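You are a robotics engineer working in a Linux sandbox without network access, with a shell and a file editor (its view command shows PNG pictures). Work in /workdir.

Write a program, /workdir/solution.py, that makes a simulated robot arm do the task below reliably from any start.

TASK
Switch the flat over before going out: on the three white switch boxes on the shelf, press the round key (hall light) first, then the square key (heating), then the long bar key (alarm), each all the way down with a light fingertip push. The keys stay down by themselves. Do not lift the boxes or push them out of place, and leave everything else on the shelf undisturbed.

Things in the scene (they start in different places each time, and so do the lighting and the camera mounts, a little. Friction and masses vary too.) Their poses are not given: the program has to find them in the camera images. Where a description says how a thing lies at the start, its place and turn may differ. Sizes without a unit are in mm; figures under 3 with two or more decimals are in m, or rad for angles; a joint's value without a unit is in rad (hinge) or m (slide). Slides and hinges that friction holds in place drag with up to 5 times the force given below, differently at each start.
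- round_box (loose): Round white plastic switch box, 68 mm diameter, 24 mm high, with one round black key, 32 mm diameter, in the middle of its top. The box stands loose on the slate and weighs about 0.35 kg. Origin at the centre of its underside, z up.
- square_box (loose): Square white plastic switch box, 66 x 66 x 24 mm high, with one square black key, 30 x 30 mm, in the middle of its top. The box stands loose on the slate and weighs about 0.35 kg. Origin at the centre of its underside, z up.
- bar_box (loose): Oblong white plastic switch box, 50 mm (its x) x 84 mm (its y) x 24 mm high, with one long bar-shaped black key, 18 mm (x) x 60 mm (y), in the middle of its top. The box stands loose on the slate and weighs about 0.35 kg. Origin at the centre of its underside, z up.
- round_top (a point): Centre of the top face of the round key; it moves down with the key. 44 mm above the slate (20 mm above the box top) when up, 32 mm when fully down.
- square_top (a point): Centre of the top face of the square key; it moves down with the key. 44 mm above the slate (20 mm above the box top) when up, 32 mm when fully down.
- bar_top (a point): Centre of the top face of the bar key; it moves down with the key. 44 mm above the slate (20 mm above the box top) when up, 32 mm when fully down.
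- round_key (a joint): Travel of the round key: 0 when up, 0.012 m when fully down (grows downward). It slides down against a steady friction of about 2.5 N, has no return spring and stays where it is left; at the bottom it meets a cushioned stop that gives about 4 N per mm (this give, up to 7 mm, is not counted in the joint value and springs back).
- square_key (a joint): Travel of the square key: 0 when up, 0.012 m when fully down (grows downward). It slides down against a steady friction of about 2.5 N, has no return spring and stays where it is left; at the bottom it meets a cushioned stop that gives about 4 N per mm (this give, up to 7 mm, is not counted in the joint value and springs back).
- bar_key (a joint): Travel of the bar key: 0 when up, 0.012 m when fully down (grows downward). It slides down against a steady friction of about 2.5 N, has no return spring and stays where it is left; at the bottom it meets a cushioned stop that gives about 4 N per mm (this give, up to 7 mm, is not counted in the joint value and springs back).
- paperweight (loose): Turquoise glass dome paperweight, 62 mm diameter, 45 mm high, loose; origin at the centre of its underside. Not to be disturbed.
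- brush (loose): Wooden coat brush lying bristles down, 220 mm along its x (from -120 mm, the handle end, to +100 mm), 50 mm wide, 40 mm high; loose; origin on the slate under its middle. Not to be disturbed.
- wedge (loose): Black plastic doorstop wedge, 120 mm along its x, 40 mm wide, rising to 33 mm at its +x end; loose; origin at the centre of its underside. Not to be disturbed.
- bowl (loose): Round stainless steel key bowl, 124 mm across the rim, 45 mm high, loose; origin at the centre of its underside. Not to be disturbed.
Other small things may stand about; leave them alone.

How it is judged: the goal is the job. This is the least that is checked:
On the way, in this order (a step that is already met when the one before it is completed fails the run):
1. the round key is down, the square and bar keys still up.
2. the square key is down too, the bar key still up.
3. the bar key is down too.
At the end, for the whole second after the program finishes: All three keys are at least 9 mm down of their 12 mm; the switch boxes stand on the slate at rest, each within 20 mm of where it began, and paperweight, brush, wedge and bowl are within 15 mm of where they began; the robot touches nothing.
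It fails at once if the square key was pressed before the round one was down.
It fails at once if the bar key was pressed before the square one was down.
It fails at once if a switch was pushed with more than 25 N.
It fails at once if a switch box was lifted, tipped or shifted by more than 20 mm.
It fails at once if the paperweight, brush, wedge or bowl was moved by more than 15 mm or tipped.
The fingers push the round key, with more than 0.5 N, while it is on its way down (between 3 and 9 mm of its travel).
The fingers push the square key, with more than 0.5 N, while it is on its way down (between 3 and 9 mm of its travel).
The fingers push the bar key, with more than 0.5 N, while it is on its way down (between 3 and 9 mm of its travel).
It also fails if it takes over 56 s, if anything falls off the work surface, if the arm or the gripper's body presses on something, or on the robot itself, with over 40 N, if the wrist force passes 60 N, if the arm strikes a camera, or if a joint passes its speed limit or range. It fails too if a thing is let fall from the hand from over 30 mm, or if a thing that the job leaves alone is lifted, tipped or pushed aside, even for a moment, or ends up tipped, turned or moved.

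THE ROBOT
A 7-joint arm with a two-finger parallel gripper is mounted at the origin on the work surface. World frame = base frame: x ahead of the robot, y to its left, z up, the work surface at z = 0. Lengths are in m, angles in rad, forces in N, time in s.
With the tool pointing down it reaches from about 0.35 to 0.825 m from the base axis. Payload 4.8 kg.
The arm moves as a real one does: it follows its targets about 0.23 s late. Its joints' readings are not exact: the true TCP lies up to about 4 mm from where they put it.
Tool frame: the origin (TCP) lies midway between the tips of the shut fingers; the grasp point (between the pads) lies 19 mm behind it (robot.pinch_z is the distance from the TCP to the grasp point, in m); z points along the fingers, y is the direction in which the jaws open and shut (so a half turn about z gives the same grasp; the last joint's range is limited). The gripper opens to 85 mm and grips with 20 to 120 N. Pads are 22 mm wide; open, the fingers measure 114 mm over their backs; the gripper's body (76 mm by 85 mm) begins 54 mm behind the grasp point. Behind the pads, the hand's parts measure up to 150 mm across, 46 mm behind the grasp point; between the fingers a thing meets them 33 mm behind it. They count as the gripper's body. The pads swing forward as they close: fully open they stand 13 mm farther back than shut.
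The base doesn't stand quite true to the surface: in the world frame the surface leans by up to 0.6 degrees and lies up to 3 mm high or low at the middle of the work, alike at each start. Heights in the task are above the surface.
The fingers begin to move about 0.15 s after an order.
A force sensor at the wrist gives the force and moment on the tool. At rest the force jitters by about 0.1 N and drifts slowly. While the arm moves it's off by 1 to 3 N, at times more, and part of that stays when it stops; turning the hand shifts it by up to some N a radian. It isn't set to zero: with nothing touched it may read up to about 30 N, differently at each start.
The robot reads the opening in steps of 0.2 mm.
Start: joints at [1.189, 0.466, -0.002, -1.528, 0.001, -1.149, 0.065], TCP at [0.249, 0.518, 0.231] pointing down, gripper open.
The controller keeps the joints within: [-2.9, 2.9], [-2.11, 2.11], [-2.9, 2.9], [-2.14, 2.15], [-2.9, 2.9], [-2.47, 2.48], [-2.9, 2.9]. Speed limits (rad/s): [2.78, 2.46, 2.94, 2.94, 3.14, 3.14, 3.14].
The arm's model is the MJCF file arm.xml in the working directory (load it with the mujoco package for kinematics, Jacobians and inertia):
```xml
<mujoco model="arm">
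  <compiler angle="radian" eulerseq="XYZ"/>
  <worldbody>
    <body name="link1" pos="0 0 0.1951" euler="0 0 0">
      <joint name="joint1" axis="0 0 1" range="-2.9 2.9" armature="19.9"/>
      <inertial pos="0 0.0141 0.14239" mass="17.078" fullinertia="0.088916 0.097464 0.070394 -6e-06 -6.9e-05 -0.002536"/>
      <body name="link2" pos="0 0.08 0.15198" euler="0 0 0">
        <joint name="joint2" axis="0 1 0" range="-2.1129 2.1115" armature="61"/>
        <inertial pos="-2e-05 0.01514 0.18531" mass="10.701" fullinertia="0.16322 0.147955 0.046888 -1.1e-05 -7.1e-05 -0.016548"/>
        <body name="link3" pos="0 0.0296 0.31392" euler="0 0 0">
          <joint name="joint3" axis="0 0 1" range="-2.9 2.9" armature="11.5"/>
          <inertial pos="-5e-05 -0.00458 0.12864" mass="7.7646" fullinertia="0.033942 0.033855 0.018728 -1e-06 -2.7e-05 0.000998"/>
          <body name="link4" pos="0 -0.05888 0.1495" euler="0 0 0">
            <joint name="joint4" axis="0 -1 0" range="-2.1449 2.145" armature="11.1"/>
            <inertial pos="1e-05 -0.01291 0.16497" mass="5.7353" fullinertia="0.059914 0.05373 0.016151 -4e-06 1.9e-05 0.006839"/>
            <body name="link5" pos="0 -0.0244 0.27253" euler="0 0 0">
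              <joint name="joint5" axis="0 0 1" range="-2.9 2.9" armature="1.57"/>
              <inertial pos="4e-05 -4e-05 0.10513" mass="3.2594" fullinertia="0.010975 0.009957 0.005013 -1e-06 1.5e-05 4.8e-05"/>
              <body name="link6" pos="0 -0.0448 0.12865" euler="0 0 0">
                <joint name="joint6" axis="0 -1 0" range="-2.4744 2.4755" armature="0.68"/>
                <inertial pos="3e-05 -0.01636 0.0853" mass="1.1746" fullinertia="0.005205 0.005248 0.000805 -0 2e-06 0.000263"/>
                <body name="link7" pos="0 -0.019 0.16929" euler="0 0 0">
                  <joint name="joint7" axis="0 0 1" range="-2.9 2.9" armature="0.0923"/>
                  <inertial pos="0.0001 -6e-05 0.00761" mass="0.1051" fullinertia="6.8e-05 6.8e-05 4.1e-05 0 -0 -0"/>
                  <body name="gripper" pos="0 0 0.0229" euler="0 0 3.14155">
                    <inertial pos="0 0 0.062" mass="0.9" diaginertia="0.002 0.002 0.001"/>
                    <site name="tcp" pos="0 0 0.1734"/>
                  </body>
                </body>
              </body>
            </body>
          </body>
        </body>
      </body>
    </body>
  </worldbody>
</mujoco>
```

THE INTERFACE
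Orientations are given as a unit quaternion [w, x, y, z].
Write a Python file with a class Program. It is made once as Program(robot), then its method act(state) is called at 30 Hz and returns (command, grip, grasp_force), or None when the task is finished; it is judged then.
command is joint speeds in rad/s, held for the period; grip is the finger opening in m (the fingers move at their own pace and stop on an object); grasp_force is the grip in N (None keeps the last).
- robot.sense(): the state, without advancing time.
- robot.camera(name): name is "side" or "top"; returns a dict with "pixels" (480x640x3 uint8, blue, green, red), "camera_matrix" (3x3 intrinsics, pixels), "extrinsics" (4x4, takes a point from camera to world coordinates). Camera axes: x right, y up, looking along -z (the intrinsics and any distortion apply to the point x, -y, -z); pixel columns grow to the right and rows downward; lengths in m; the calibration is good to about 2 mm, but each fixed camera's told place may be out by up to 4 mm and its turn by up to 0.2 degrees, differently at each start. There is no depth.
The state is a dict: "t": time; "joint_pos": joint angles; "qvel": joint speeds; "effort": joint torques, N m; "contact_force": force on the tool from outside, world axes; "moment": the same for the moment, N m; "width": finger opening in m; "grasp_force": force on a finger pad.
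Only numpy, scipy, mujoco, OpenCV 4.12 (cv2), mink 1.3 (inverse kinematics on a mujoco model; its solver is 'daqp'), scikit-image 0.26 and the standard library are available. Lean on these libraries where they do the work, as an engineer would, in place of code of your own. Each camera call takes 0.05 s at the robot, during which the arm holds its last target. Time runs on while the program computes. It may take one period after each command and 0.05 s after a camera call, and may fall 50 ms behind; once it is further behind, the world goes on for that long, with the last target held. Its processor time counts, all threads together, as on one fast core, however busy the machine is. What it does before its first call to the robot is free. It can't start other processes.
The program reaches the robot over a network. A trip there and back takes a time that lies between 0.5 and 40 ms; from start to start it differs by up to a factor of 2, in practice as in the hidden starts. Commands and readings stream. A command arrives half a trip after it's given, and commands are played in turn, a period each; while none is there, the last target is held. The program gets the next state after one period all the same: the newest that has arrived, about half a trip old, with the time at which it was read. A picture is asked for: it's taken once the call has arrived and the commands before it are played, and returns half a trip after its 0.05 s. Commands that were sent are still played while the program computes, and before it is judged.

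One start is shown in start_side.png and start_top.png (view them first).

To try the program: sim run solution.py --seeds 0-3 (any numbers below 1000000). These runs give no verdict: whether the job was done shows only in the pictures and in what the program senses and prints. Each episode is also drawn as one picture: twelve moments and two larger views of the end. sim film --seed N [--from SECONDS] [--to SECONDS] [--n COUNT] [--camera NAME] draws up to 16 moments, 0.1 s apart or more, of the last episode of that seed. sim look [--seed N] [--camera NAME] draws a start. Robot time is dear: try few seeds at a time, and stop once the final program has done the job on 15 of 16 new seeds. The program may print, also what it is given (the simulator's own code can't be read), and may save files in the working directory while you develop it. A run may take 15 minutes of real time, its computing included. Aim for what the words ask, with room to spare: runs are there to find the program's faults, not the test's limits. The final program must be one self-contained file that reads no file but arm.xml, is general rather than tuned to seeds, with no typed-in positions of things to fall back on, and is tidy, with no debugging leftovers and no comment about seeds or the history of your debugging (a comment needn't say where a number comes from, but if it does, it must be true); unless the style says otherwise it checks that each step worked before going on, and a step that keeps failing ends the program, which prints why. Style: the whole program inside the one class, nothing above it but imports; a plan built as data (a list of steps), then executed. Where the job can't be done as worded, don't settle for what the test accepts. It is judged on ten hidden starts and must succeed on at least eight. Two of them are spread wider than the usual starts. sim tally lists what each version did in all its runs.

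View /workdir/start_side.png

View /workdir/start_top.png

```bash
cd /workdir; ls -la; sim --help; sim run --help; sim look --help; sim film --help; nproc
```

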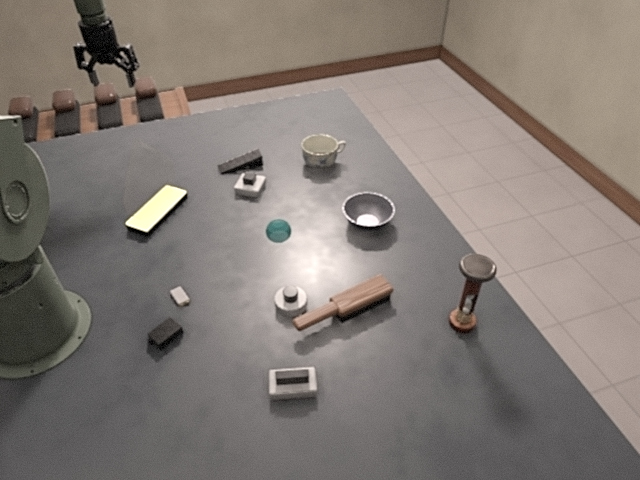

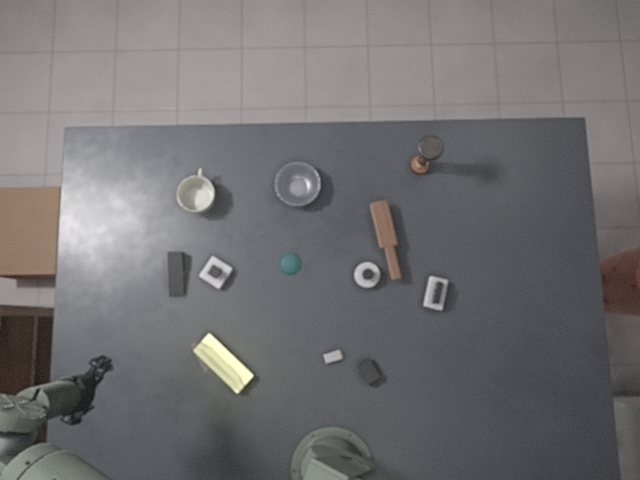

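```text
total 816
drwxr-xr-x  3 agent agent   4096 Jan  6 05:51 .
drwxr-xr-x 23 root  root    4096 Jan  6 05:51 ..
-rw-r--r--  1 agent agent   2423 Jan  1  1970 arm.xml
drwxr-xr-x  2 agent agent   4096 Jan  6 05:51 pics
-rw-r--r--  1 agent agent 429623 Jan  1  1970 start_side.png
-rw-r--r--  1 agent agent 386259 Jan  1  1970 start_top.png
usage: sim [-h] {run,look,film,tally} ...

positional arguments:
  {run,look,film,tally}

options:
  -h, --help            show this help message and exit
usage: sim run [-h] [--seeds SEEDS] [--film] program

positional arguments:
  program

options:
  -h, --help     show this help message and exit
  --seeds SEEDS
  --film
usage: sim look [-h] [--seed SEED] [--camera CAMERA]

options:
  -h, --help       show this help message and exit
  --seed SEED
  --camera CAMERA
usage: sim film [-h] [--seed SEED] [--from START] [--to STOP] [--n N]
                [--camera CAMERA]

options:
  -h, --help       show this help message and exit
  --seed SEED
  --from START
  --to STOP
  --n N
  --camera CAMERA
4
```

```bash
cd /workdir; mkdir -p data; cat > cap.py <<'E'
import numpy as np, pickle, time, hashlib
class Program:
    def __init__(s, robot):
        s.r=robot
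    def act(s, st):
        d={'st':st,'side':[s.r.camera('side') for _ in range(3)],'top':[s.r.camera('top') for _ in range(3)]}
        h=hashlib.md5(d['top'][0]['extrinsics'].tobytes()).hexdigest()[:6]
        pickle.dump(d,open(f'/workdir/data/{h}.pkl','wb'))
        print(h, st, s.r.pinch_z)
        for n in('side','top'): print({k:v for k,v in d[n][0].items() if k!='pixels'})
        return None
E
time sim run cap.py --seeds 0-1; ls data pics; sim look --seed 2; sim tally
```

```text
seed 0: ran (1.65 s)
  peaks (forces smoothed over 0.04 s; joint_speed as a share of its limit): {'wrist_N': 0.05, 'joint_speed': 0.0}
  printed:
    6c0b7b {'t': 0.0, 'joint_pos': array([ 1.18940506e+00,  4.66225344e-01, -1.52213573e-03, -1.52818895e+00,
            8.62420854e-04, -1.14870326e+00,  6.46024769e-02]), 'qvel': array([-6.66516348e-04, -2.91198997e-04, -5.83258804e-04, -3.17383204e-05,
            4.83215552e-04,  7.47068713e-04,  1.85318842e-04]), 'effort': array([-4.70146347e-01, -7.41445219e+01, -4.76853587e+00,  3.80341049e+01,
           -1.23591505e+00,  3.76037526e-03,  5.64688197e-03]), 'contact_force': array([  3.33319639,   6.26619237, -10.48692769]), 'moment': array([ 0.14312205, -0.19224295, -0.07278306]), 'grasp_force': 0.0, 'width': 0.085358} 0.0187
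    {'camera_matrix': array([[523.04378154,   0.        , 313.03940581],
           [  0.        , 523.04378154, 236.33684954],
           [  0.        ,   0.        ,   1.        ]]), 'extrinsics': array([[ 0.95366972,  0.20720597, -0.21812782,  0.34642261],
           [-0.30085147,  0.66057995, -0.68783903, -0.77450365],
           [ 0.00156651,  0.72159533,  0.69231331,  0.846572  ],
           [ 0.        ,  0.        ,  0.        ,  1.        ]])}
    {'camera_matrix': array([[544.93747017,   0.        , 321.08480067],
           [  0.        , 544.93747017, 237.9091094 ],
           [  0.        ,   0.        ,   1.        ]]), 'extrinsics': array([[-0.00589113,  0.99027698, -0.1389849 ,  0.39191425],
           [-0.99998119, -0.00559678,  0.00250857,  0.0114139 ],
           [ 0.00170631,  0.13899707,  0.99029132,  1.48193811],
           [ 0.        ,  0.        ,  0.        ,  1.        ]])}
seed 1: ran (1.68 s)
  peaks (forces smoothed over 0.04 s; joint_speed as a share of its limit): {'wrist_N': 0.05, 'joint_speed': 0.0}
  printed:
    c134e1 {'t': 0.0, 'joint_pos': array([ 1.18940658e+00,  4.66226737e-01, -1.52425658e-03, -1.52819046e+00,
            8.62850454e-04, -1.14869924e+00,  6.45994709e-02]), 'qvel': array([-5.67409294e-04, -3.95025633e-05,  7.09785207e-04,  5.54574153e-04,
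            5.68289716e-04,  2.32625727e-04,  3.79487626e-04]), 'effort': array([-4.69321544e-01, -7.41383846e+01, -4.76558544e+00,  3.80414107e+01,
           -1.23044800e+00,  6.11753601e-03,  5.55078805e-03]), 'contact_force': array([ 0.89440298, -6.07371264, -2.70689338]), 'moment': array([-0.05831234,  0.01128877, -0.0748354 ]), 'grasp_force': 0.0, 'width': 0.085358} 0.0187
    {'camera_matrix': array([[523.04378154,   0.        , 313.03940581],
           [  0.        , 523.04378154, 236.33684954],
           [  0.        ,   0.        ,   1.        ]]), 'extrinsics': array([[ 0.94600104,  0.24344869, -0.21404386,  0.34601949],
           [-0.32318633,  0.65707719, -0.68102876, -0.75996044],
           [-0.02515222,  0.71342996,  0.70027499,  0.86074614],
           [ 0.        ,  0.        ,  0.        ,  1.        ]])}
    {'camera_matrix': array([[544.93747017,   0.        , 321.08480067],
           [  0.        , 544.93747017, 237.9091094 ],
           [  0.        ,   0.        ,   1.        ]]), 'extrinsics': array([[-2.00562713e-02,  9.89137164e-01, -1.45620799e-01,
             3.77019401e-01],
           [-9.99794835e-01, -2.02552509e-02,  1.16295247e-04,
             2.12417179e-02],
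           [-2.83455385e-03,  1.45593255e-01,  9.89340472e-01,
             1.50467183e+00],
           [ 0.00000000e+00,  0.00000000e+00,  0.00000000e+00,
             1.00000000e+00]])}
2 run
data:
6c0b7b.pkl
c134e1.pkl

pics:
picture: /workdir/pics/look_1.png
version 1, cap.py: 2 runs, on seeds 0-1; peak wrist force 0 N, highest fall 0 mm, largest shift of a thing to be left alone 0 mm
The program as it stands hasn't run.

real	0m7.250s
user	0m0.057s
sys	0m0.010s
```

```bash
cd /workdir; cat > cap.py <<'E'
import numpy as np, pickle, time, hashlib
class Program:
    def __init__(s, robot):
        s.r=robot
    def act(s, st):
        d={'st':st,'side':[s.r.camera('side') for _ in range(3)],'top':[s.r.camera('top') for _ in range(3)]}
        h=hashlib.md5(d['top'][0]['extrinsics'].tobytes()).hexdigest()[:6]
        pickle.dump(d,open(f'/workdir/data/{h}.pkl','wb'))
        print('ID',h)
        return None
E
sim run cap.py --seeds 2-11 | grep -E "ID|seed" | tee ids.txt; mv data/6c0b7b.pkl data/s0.pkl; mv data/c134e1.pkl data/s1.pkl
python3 - <<'E'
import re,os,pickle,cv2,numpy as np
t=open('ids.txt').read()
for s,h in re.findall(r'seed (\d+).*?ID (\w+)',t,re.S): os.rename(f'data/{h}.pkl',f'data/s{s}.pkl')
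for cam in('top','side'):
  for k in range(2):
    ims=[pickle.load(open(f'data/s{i}.pkl','rb'))[cam][0]['pixels'] for i in range(6*k,6*k+6)]
    cv2.imwrite(f'pics/m_{cam}{k}.png',np.vstack([np.hstack(ims[:3]),np.hstack(ims[3:])]))
E
```

View /workdir/pics/m_top0.png

View /workdir/pics/m_side0.png

View /workdir/pics/m_top1.png

View /workdir/pics/m_side1.png

```text
seed 2: ran (1.69 s)
    ID 6bdbee
seed 3: ran (1.65 s)
    ID 1421be
seed 4: ran (1.66 s)
    ID f6b458
seed 5: ran (1.69 s)
    ID 385b95
seed 6: ran (1.67 s)
    ID ef9020
seed 7: ran (1.67 s)
    ID dff1fc
seed 8: ran (1.69 s)
    ID 64235b
seed 9: ran (1.67 s)
    ID d0c75b
seed 10: ran (1.65 s)
    ID f4d983
seed 11: ran (1.69 s)
    ID 8d2e08
```

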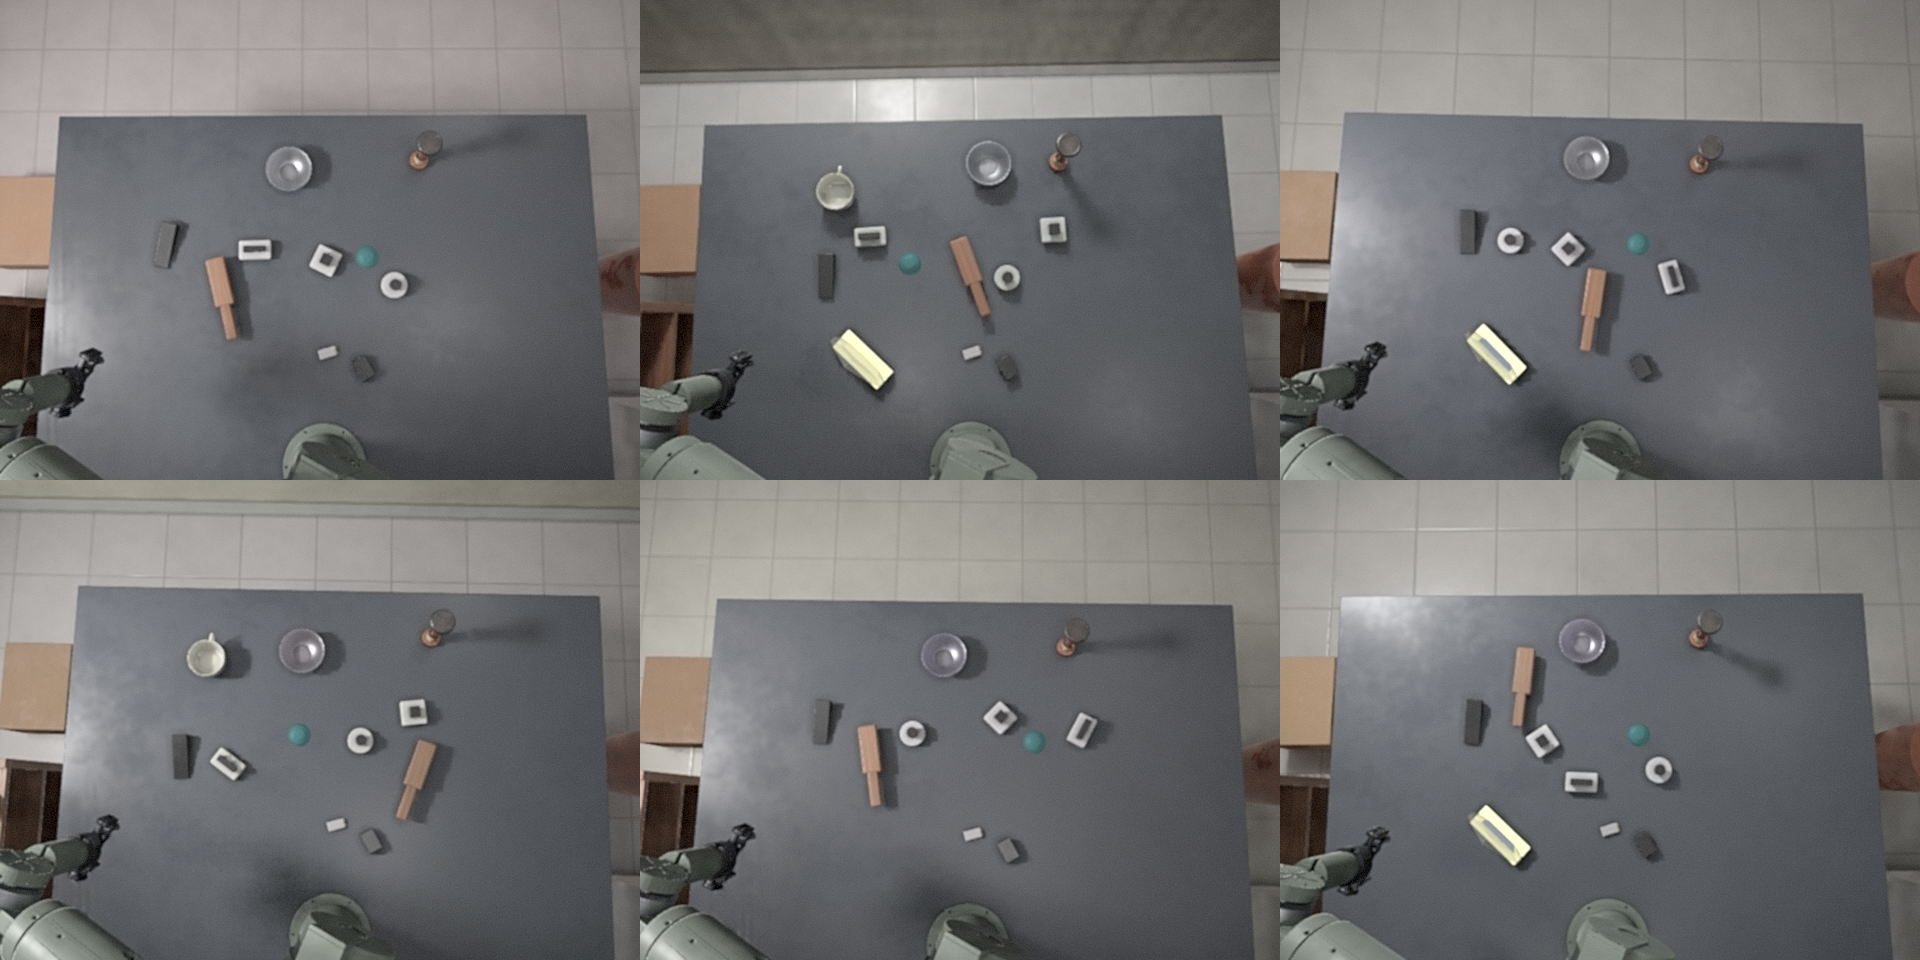

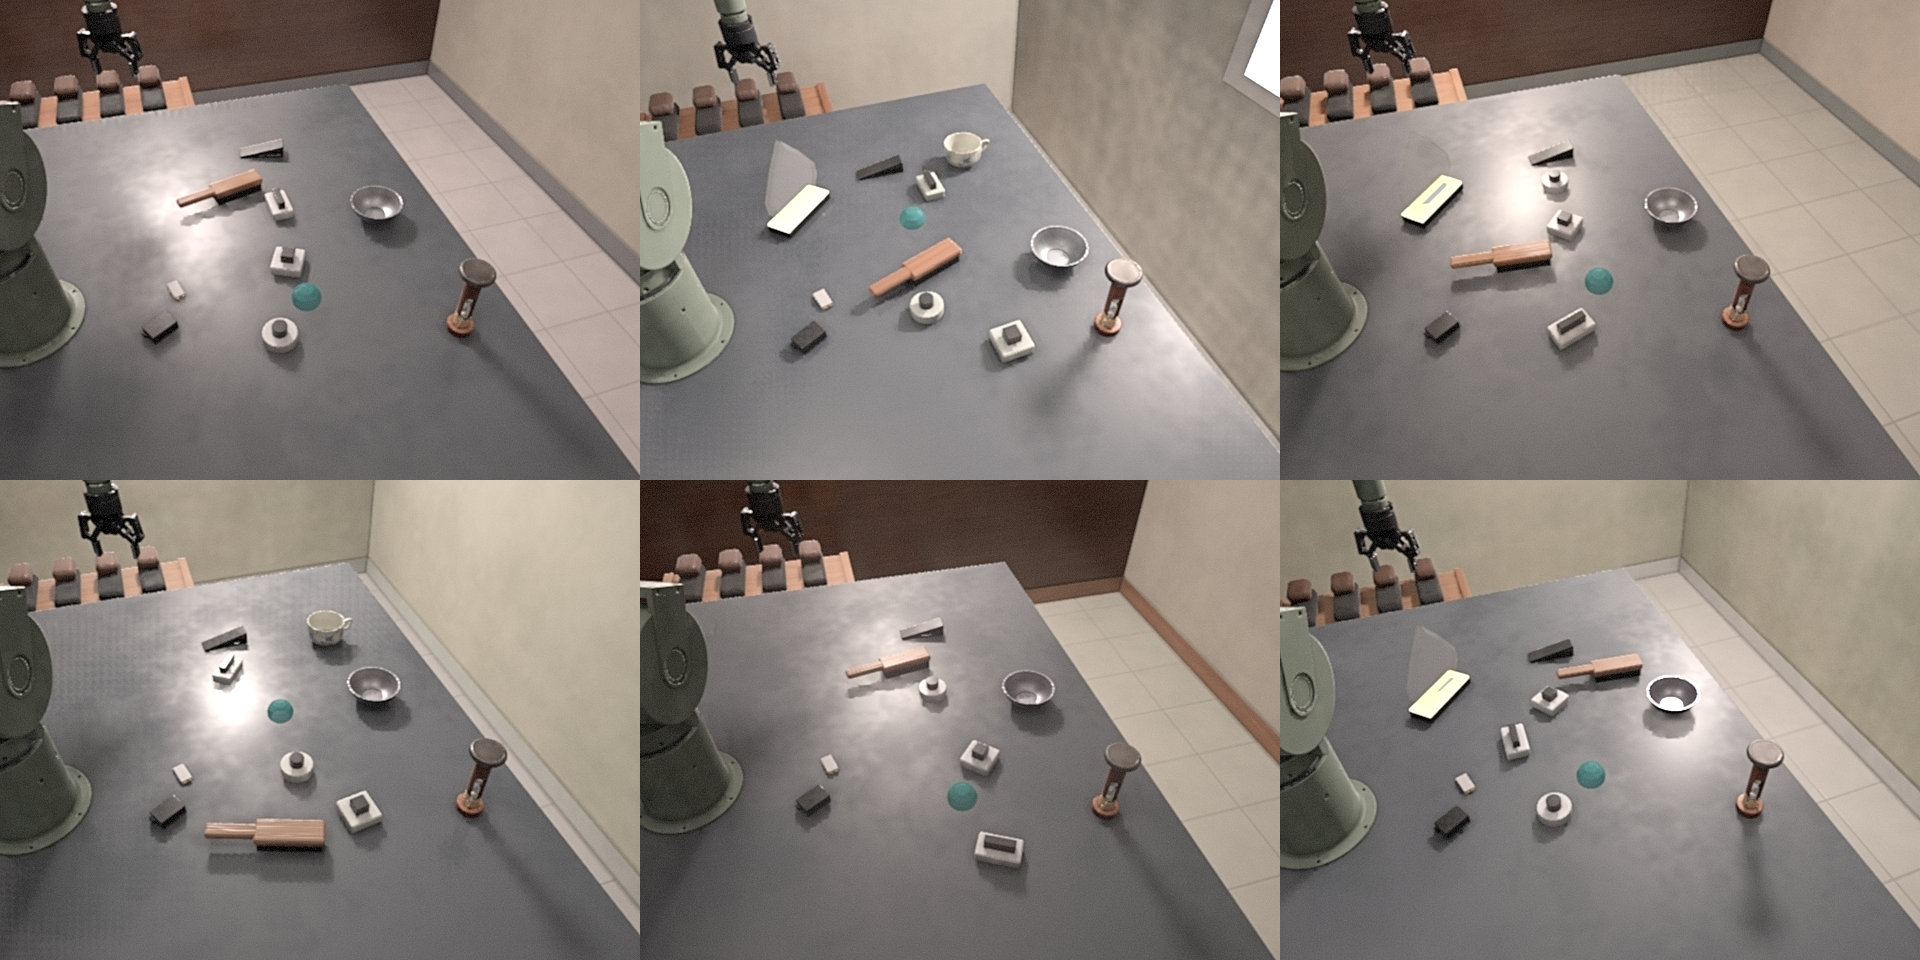

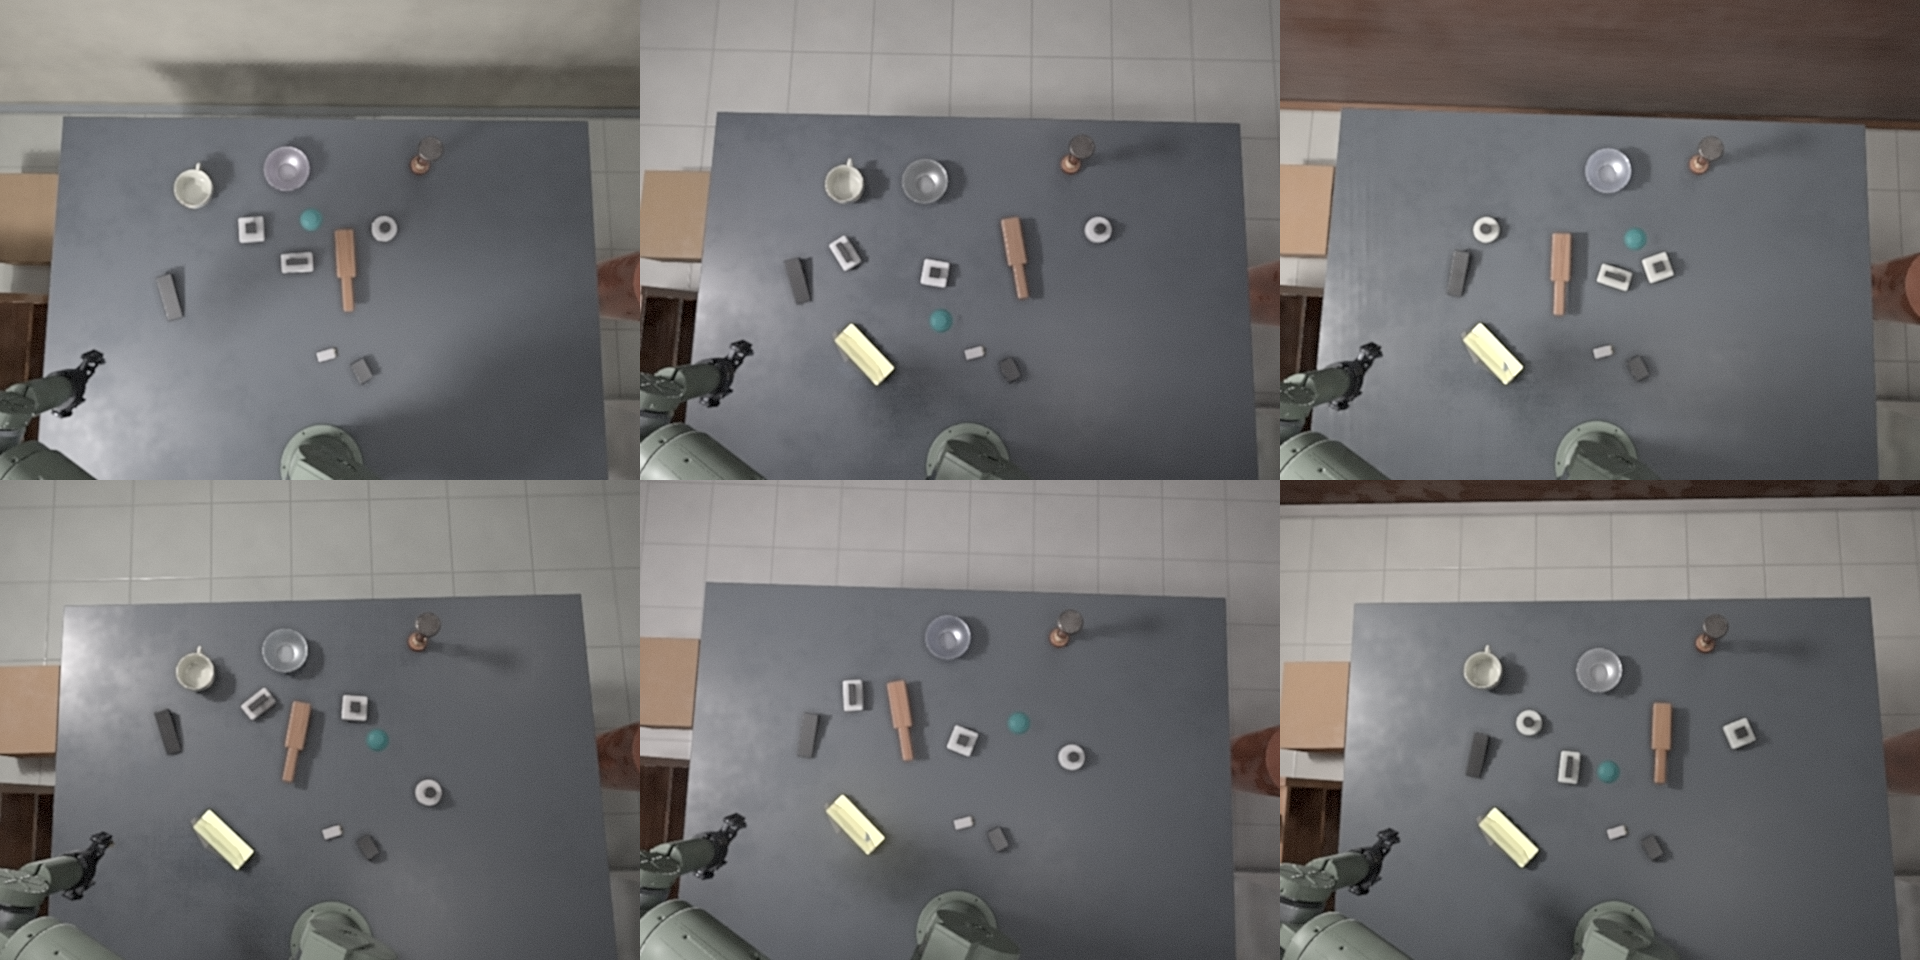

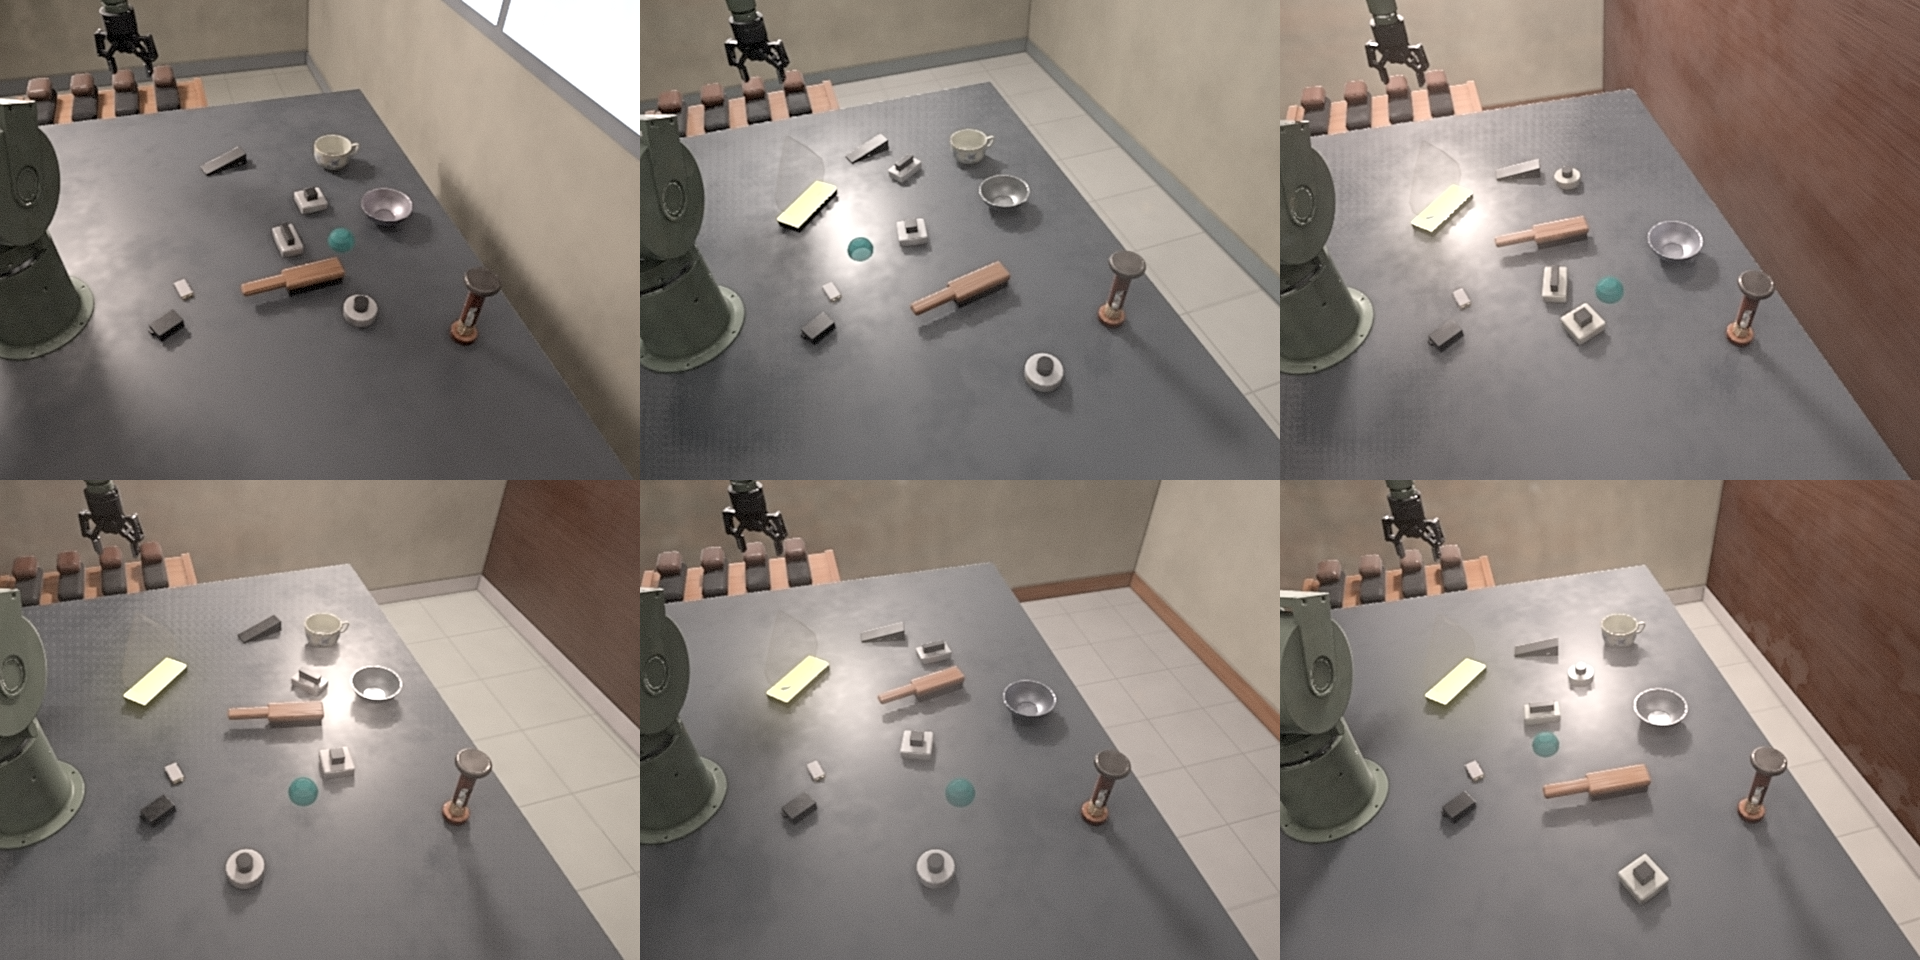

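```bash
cd /workdir; python3 - <<'E'
import pickle,cv2,numpy as np
L=lambda i:pickle.load(open(f'data/s{i}.pkl','rb'))
def crop(i,c,u,v,r=30):
    im=np.mean([f['pixels'] for f in L(i)[c]],0).astype(np.uint8)
    return cv2.resize(im[v-r:v+r,u-r:u+r],(300,300),interpolation=cv2.INTER_NEAREST)
a=np.hstack([crop(0,'top',255,249),crop(0,'top',326,260),crop(0,'top',394,285),crop(3,'top',228,284),crop(11,'top',249,242)])
b=np.hstack([crop(0,'side',279,205),crop(0,'side',289,261),crop(0,'side',280,335),crop(3,'side',228,188),crop(11,'side',301,194)])
cv2.imwrite('pics/z.png',np.vstack([a,b]))
def ray(c,u,v):
    K,T=c['camera_matrix'],c['extrinsics'];d=T[:3,:3]@[(u-K[0,2])/K[0,0],-(v-K[1,2])/K[1,1],-1];return T[:3,3],d/np.linalg.norm(d)
def tri(d,a,b):
    A=0;B=0
    for c,p in(('top',a),('side',b)):
        o,r=ray(d[c][0],*p);M=np.eye(3)-np.outer(r,r);A=A+M;B=B+M@o
    return np.linalg.solve(A,B)
d=L(1)
print('hourglass',tri(d,(428,145),(483,272)),'plaque top',tri(d,(195,345),(138,141)),tri(d,(215,375),(138,141)),'plaque base',tri(d,(223,360),(159,209)),'cup',tri(d,(195,191),(323,142)))
E
```

View /workdir/pics/z.png

```text
hourglass [ 0.81629465 -0.26065108  0.14955918] plaque top [0.29833927 0.32431502 0.19042003] [0.26666776 0.27009885 0.22532169] plaque base [0.27501104 0.2908208  0.01110655] cup [0.73185057 0.36216805 0.05145272]
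```

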